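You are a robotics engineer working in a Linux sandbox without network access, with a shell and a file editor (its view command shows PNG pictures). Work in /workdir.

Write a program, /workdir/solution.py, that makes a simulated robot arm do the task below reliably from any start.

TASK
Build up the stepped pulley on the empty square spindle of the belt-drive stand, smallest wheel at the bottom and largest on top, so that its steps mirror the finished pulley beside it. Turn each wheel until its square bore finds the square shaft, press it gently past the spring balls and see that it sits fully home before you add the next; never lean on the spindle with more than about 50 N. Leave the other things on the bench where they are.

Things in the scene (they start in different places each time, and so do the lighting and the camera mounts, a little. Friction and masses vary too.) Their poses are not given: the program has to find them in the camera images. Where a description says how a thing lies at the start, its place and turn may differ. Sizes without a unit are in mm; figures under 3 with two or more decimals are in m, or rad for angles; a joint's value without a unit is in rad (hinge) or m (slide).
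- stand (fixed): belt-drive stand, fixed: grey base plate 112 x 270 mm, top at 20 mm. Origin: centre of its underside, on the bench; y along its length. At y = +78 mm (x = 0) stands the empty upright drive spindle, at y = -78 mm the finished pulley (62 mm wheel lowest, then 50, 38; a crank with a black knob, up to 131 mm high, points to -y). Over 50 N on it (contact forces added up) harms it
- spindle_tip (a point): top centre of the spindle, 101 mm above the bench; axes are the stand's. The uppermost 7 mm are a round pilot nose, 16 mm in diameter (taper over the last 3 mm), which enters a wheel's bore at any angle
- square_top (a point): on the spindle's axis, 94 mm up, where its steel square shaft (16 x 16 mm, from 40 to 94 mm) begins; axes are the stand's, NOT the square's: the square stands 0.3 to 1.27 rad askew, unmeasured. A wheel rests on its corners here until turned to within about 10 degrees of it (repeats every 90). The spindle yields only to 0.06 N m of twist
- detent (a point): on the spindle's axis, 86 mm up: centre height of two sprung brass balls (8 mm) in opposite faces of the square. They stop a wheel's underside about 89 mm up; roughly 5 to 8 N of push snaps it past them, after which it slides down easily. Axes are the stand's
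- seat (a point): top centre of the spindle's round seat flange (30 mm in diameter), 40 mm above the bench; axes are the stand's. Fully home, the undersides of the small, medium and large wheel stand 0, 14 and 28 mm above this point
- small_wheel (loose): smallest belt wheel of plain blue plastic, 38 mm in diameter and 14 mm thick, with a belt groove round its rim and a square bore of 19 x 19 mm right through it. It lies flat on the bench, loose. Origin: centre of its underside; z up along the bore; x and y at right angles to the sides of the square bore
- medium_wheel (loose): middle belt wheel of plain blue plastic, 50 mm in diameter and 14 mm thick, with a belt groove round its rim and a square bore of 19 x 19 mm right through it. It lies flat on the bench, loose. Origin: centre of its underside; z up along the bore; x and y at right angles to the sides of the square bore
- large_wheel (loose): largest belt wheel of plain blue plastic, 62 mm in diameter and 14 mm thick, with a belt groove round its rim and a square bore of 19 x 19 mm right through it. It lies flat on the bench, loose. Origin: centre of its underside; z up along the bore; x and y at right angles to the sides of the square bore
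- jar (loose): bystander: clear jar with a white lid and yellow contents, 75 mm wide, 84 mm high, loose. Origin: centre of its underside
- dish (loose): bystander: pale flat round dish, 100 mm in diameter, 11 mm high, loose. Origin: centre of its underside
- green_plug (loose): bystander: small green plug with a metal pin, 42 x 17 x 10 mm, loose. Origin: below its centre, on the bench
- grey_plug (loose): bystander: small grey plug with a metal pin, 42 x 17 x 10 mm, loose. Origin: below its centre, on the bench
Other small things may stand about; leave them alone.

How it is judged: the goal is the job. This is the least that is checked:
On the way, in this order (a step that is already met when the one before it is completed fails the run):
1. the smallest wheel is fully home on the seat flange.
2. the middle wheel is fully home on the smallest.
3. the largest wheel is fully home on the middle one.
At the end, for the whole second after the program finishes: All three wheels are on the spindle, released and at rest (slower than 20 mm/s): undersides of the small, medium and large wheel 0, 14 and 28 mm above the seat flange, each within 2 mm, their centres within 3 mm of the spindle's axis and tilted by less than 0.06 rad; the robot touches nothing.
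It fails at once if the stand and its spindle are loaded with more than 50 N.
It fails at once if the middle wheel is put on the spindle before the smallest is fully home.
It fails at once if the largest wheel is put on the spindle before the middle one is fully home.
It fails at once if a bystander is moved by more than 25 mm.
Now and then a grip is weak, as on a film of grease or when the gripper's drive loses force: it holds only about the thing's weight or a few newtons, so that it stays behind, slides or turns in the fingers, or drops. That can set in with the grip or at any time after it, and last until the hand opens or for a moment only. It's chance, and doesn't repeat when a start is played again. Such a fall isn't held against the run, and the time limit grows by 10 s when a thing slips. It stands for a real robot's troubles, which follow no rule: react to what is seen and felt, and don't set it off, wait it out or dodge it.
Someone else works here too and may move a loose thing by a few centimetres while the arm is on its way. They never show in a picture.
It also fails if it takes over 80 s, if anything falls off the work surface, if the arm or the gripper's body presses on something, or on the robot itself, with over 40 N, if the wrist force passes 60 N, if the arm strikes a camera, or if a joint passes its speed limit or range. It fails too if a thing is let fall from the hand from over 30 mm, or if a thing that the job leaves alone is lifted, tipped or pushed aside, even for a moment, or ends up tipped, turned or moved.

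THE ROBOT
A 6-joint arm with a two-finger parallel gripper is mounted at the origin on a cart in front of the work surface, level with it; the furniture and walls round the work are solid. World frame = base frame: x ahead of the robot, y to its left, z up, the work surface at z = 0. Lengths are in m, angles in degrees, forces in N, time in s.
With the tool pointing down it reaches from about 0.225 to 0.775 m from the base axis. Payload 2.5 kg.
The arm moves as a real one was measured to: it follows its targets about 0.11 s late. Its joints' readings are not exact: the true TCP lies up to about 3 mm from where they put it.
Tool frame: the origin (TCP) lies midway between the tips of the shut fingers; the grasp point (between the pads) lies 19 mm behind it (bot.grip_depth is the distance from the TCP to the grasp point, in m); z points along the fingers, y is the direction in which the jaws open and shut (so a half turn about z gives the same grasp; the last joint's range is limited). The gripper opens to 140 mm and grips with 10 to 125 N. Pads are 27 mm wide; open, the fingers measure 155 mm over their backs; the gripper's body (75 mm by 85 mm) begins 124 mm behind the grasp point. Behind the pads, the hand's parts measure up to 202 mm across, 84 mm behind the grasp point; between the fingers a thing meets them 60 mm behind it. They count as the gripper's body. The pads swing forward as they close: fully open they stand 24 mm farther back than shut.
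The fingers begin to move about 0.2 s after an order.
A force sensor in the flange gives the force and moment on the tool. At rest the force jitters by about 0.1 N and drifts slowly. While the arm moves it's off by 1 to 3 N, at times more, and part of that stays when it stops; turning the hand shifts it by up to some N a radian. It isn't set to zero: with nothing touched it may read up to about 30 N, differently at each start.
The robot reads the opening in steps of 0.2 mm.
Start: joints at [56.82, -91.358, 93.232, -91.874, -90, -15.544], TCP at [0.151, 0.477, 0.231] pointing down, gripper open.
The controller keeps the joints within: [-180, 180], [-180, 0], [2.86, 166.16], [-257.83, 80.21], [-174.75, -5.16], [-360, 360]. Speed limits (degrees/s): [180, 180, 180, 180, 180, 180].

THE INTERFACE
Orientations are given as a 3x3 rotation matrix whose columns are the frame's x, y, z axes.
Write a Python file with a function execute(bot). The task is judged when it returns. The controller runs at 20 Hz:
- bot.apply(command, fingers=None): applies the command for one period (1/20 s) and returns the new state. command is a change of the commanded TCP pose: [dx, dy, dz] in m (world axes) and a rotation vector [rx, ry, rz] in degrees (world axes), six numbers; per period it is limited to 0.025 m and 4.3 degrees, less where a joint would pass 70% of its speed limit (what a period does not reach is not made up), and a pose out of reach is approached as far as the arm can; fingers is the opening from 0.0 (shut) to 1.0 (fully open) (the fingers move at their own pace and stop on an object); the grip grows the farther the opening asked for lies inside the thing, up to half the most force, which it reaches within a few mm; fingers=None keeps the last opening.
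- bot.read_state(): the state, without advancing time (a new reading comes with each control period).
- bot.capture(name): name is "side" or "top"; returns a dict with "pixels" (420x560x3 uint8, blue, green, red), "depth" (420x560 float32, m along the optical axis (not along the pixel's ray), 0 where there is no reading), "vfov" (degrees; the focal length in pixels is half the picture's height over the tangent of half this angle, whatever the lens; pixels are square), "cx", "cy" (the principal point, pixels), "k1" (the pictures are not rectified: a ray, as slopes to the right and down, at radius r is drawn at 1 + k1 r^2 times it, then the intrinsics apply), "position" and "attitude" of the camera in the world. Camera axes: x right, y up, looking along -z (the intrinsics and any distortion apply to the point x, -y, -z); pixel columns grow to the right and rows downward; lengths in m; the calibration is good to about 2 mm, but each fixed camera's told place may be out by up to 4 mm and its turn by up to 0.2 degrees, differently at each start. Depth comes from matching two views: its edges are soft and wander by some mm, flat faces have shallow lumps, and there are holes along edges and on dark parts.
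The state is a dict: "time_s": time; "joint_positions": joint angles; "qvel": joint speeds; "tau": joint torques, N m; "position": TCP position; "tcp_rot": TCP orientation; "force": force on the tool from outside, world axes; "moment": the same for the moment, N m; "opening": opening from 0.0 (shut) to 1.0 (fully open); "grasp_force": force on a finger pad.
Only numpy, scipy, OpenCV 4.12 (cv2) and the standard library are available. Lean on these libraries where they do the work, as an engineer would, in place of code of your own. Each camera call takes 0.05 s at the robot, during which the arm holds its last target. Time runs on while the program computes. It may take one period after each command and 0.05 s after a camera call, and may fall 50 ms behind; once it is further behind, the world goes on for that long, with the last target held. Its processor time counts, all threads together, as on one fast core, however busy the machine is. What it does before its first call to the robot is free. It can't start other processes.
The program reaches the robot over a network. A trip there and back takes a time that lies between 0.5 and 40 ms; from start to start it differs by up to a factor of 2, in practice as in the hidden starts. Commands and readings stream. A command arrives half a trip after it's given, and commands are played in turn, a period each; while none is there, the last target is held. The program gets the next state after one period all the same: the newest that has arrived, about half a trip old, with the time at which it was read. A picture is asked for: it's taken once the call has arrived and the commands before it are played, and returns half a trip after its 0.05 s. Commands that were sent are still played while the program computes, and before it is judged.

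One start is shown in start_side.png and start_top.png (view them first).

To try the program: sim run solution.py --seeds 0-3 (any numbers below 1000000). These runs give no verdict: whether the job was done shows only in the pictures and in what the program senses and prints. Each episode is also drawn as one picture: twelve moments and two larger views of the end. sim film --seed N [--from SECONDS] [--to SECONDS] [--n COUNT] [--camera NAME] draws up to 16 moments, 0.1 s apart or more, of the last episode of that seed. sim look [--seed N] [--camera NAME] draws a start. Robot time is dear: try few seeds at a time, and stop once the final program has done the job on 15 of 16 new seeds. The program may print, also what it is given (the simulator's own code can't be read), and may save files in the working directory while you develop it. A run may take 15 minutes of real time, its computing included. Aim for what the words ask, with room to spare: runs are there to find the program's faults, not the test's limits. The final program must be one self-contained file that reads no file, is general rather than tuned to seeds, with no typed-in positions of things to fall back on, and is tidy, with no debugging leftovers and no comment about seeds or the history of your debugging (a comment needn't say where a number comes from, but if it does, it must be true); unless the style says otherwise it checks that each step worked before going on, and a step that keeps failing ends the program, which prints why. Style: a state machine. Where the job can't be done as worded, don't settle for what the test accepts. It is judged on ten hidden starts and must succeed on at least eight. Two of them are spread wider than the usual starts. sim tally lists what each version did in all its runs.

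View /workdir/start_side.png

View /workdir/start_top.png

```bash
cd /workdir; ls -la; sim --help; sim run --help; nproc; python3 -c "import matplotlib; print(matplotlib.__version__)"
```

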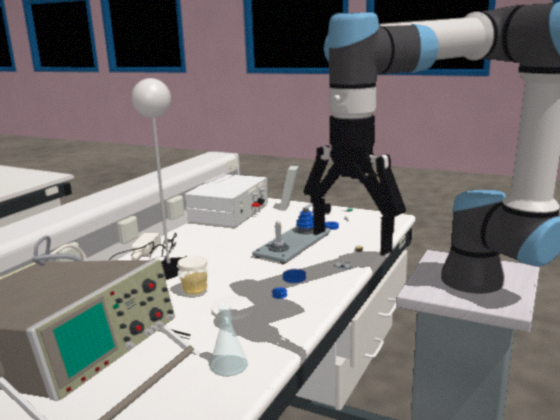

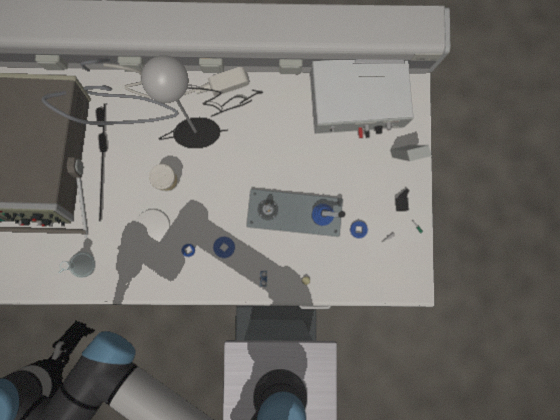

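```text
total 720
drwxr-xr-x  3 agent agent   4096 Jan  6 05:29 .
drwxr-xr-x 23 root  root    4096 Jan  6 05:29 ..
drwxr-xr-x  2 agent agent   4096 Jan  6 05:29 pics
-rw-r--r--  1 agent agent 362557 Jan  1  1970 start_side.png
-rw-r--r--  1 agent agent 357371 Jan  1  1970 start_top.png
usage: sim [-h] {run,look,film,tally} ...

positional arguments:
  {run,look,film,tally}

options:
  -h, --help            show this help message and exit
usage: sim run [-h] [--seeds SEEDS] [--film] program

positional arguments:
  program

options:
  -h, --help     show this help message and exit
  --seeds SEEDS
  --film
4
Traceback (most recent call last):
  File "<string>", line 1, in <module>
    import matplotlib; print(matplotlib.__version__)
    ^^^^^^^^^^^^^^^^^
ModuleNotFoundError: No module named 'matplotlib'
```

```bash
cd /workdir; sim look --help; sim film --help; mkdir -p dev; cat > dev/grab.py <<'E'
import numpy as np, pickle, time, os
def execute(bot):
    s=bot.read_state(); print(s, bot.grip_depth, [a for a in dir(bot) if not a.startswith('_')])
    d={'s':s,'top':[bot.capture('top') for _ in range(6)],'side':[bot.capture('side') for _ in range(6)]}
    for c in('top','side'): print({k:v for k,v in d[c][0].items() if k not in('pixels','depth')})
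    print(bot.read_state()['time_s'])
    n=0
    while os.path.exists(f'/workdir/dev/cap{n}.pkl'): n+=1
    pickle.dump(d,open(f'/workdir/dev/cap{n}.pkl','wb'))
E
time sim run dev/grab.py --seeds 0-3; ls dev pics
```

```text
usage: sim look [-h] [--seed SEED] [--camera CAMERA]

options:
  -h, --help       show this help message and exit
  --seed SEED
  --camera CAMERA
usage: sim film [-h] [--seed SEED] [--from START] [--to STOP] [--n N]
                [--camera CAMERA]

options:
  -h, --help       show this help message and exit
  --seed SEED
  --from START
  --to STOP
  --n N
  --camera CAMERA
seed 0: ran (2.0 s)
  peaks (forces smoothed over 0.04 s; joint_speed as a share of its limit): {'wrist_N': 0.02, 'joint_speed': 0.0}
  printed:
    {'time_s': 0.0, 'joint_positions': array([ 56.81976618, -91.35812043,  93.23237997, -91.87378245,
           -90.00021046, -15.5454909 ]), 'qvel': array([-0.00776703, -0.03837876, -0.05629215,  0.0049584 , -0.07915492,
            0.01661816]), 'tau': array([ 3.25387830e-02, -2.24897473e+01, -2.36963280e+01, -2.67758957e+00,
           -3.82013893e-03,  1.59284721e-02]), 'position': array([0.1514793 , 0.4765064 , 0.23119296]), 'tcp_rot': array([[ 3.02947829e-01,  9.53007142e-01, -1.48274204e-06],
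           [ 9.53007142e-01, -3.02947829e-01, -8.97938890e-06],
           [-9.00661524e-06,  1.30722262e-06, -1.00000000e+00]]), 'force': array([  5.10052412,   9.27740401, -15.50610979]), 'moment': array([ 0.23261046, -0.29979237, -0.10220353]), 'grasp_force': 0.0, 'opening': 0.9995571428571428} 0.0188 ['PlanningError', 'apply', 'capture', 'grip_depth', 'read_state']
    {'vfov': 45.251267484999715, 'cx': 275.8571562423732, 'cy': 209.08766171973562, 'k1': 0.03381125149814444, 'position': array([0.41714358, 0.03605099, 1.43808851]), 'attitude': array([[ 0.00410502,  0.99748677, -0.07073401],
           [-0.99999015,  0.00421431,  0.00139591],
           [ 0.0016905 ,  0.07072758,  0.99749424]])}
    {'vfov': 41.72371689852777, 'cx': 287.74247078921695, 'cy': 220.6840292667501, 'k1': -0.01844688721283913, 'position': array([-0.16283978,  1.31252182,  0.60110744]), 'attitude': array([[-0.89574389,  0.1343471 , -0.42378501],
           [-0.44430225, -0.30363237,  0.84285402],
           [-0.01543985,  0.94326997,  0.33166756]])}
    0.7
seed 1: ran (2.02 s)
  peaks (forces smoothed over 0.04 s; joint_speed as a share of its limit): {'wrist_N': 0.02, 'joint_speed': 0.0}
  printed:
    {'time_s': 0.0, 'joint_positions': array([ 56.82045373, -91.35812043,  93.23169242, -91.87378245,
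           -90.00021046, -15.5441158 ]), 'qvel': array([-0.04127908, -0.01475511, -0.04914461,  0.0231106 ,  0.01409863,
            0.05890267]), 'tau': array([  0.04114512, -22.54178982, -23.67668536,  -2.6716957 ,
             0.04003585,   0.03701165]), 'position': array([0.15147592, 0.4765118 , 0.23119886]), 'tcp_rot': array([[ 3.02959265e-01,  9.53003507e-01,  5.08453943e-06],
           [ 9.53003507e-01, -3.02959265e-01,  1.06411009e-06],
           [ 2.55450898e-06,  4.52320189e-06, -1.00000000e+00]]), 'force': array([ 1.23629277, -9.21931057, -4.00857503]), 'moment': array([-0.09623685,  0.03579303, -0.10216242]), 'grasp_force': 0.0, 'opening': 0.9995571428571428} 0.0188 ['PlanningError', 'apply', 'capture', 'grip_depth', 'read_state']
    {'vfov': 45.251267484999715, 'cx': 275.8571562423732, 'cy': 209.08766171973562, 'k1': 0.03381125149814444, 'position': array([0.41939336, 0.02460543, 1.43519275]), 'attitude': array([[-0.01937524,  0.9987207 , -0.0467073 ],
           [-0.99979016, -0.01904286,  0.00755069],
           [ 0.00665159,  0.0468438 ,  0.99888008]])}
    {'vfov': 41.72371689852777, 'cx': 287.74247078921695, 'cy': 220.6840292667501, 'k1': -0.01844688721283913, 'position': array([-0.14531327,  1.31772132,  0.62406965]), 'attitude': array([[-0.90201833,  0.14408514, -0.40694275],
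           [-0.43161967, -0.31893205,  0.84379311],
           [-0.00820904,  0.93676134,  0.34987254]])}
    0.7167
seed 2: ran (2.01 s)
  peaks (forces smoothed over 0.04 s; joint_speed as a share of its limit): {'wrist_N': 0.02, 'joint_speed': 0.0}
  printed:
    {'time_s': 0.0, 'joint_positions': array([ 56.82114128, -91.35812043,  93.23237997, -91.87378245,
           -90.00021046, -15.5441158 ]), 'qvel': array([-0.04732236, -0.04501182,  0.02305534,  0.04261241, -0.00938303,
           -0.01901558]), 'tau': array([ 3.26813560e-02, -2.25767734e+01, -2.36978790e+01, -2.67838075e+00,
           -2.18973646e-04, -2.85346109e-02]), 'position': array([0.15146786, 0.47651004, 0.23119296]), 'tcp_rot': array([[ 3.02947829e-01,  9.53007142e-01, -1.48252654e-06],
           [ 9.53007142e-01, -3.02947829e-01, -8.97942448e-06],
           [-9.00658386e-06,  1.30743878e-06, -1.00000000e+00]]), 'force': array([ -0.38605387,  -3.20490441, -13.40669277]), 'moment': array([ 0.10863871,  0.18594781, -0.04669601]), 'grasp_force': 0.0, 'opening': 0.9995571428571428} 0.0188 ['PlanningError', 'apply', 'capture', 'grip_depth', 'read_state']
    {'vfov': 45.251267484999715, 'cx': 275.8571562423732, 'cy': 209.08766171973562, 'k1': 0.03381125149814444, 'position': array([0.403912  , 0.01803732, 1.46182722]), 'attitude': array([[-0.0290909 ,  0.99730934, -0.06728885],
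           [-0.99956742, -0.02931583, -0.00235752],
           [-0.0043238 ,  0.06719116,  0.99773075]])}
    {'vfov': 41.72371689852777, 'cx': 287.74247078921695, 'cy': 220.6840292667501, 'k1': -0.01844688721283913, 'position': array([-0.1407875 ,  1.31143658,  0.61880299]), 'attitude': array([[-0.8931757 ,  0.13379266, -0.42934449],
           [-0.44909938, -0.31501733,  0.83610635],
           [-0.02338606,  0.93960822,  0.34145203]])}
    0.7083
seed 3: ran (2.03 s)
  peaks (forces smoothed over 0.04 s; joint_speed as a share of its limit): {'wrist_N': 0.02, 'joint_speed': 0.0}
  printed:
    {'time_s': 0.0, 'joint_positions': array([ 56.82045373, -91.35812043,  93.23169242, -91.87378245,
           -89.99952291, -15.5441158 ]), 'qvel': array([-0.05530317,  0.00091533, -0.00245841,  0.0522591 , -0.04832064,
           -0.0076352 ]), 'tau': array([-5.35613376e-04, -2.26355492e+01, -2.37068200e+01, -2.63385547e+00,
            1.85090493e-02, -5.63787587e-03]), 'position': array([0.15147247, 0.47651406, 0.23119886]), 'tcp_rot': array([[ 3.02959265e-01,  9.53003507e-01, -4.95897736e-06],
           [ 9.53003507e-01, -3.02959265e-01,  7.63128381e-06],
           [ 5.77027209e-06, -7.03789095e-06, -1.00000000e+00]]), 'force': array([4.49296391, 0.2386376 , 0.92098463]), 'moment': array([ 0.00478771, -0.06052306, -0.02738374]), 'grasp_force': 0.0, 'opening': 0.9995571428571428} 0.0188 ['PlanningError', 'apply', 'capture', 'grip_depth', 'read_state']
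    {'vfov': 45.251267484999715, 'cx': 275.8571562423732, 'cy': 209.08766171973562, 'k1': 0.03381125149814444, 'position': array([0.41939503, 0.01748669, 1.45716604]), 'attitude': array([[-0.01258789,  0.99844418, -0.05432094],
           [-0.99991216, -0.01279458, -0.00345899],
           [-0.00414862,  0.05427262,  0.99851754]])}
    {'vfov': 41.72371689852777, 'cx': 287.74247078921695, 'cy': 220.6840292667501, 'k1': -0.01844688721283913, 'position': array([-0.16318114,  1.3080868 ,  0.61515021]), 'attitude': array([[-0.88134519,  0.18596661, -0.43433522],
           [-0.47169256, -0.29351365,  0.83147812],
           [ 0.02714385,  0.93769193,  0.34640591]])}
    0.7333
4 run
dev:
cap0.pkl
cap1.pkl
cap2.pkl
cap3.pkl
grab.py

pics:

real	0m11.880s
user	0m0.030s
sys	0m0.000s
```

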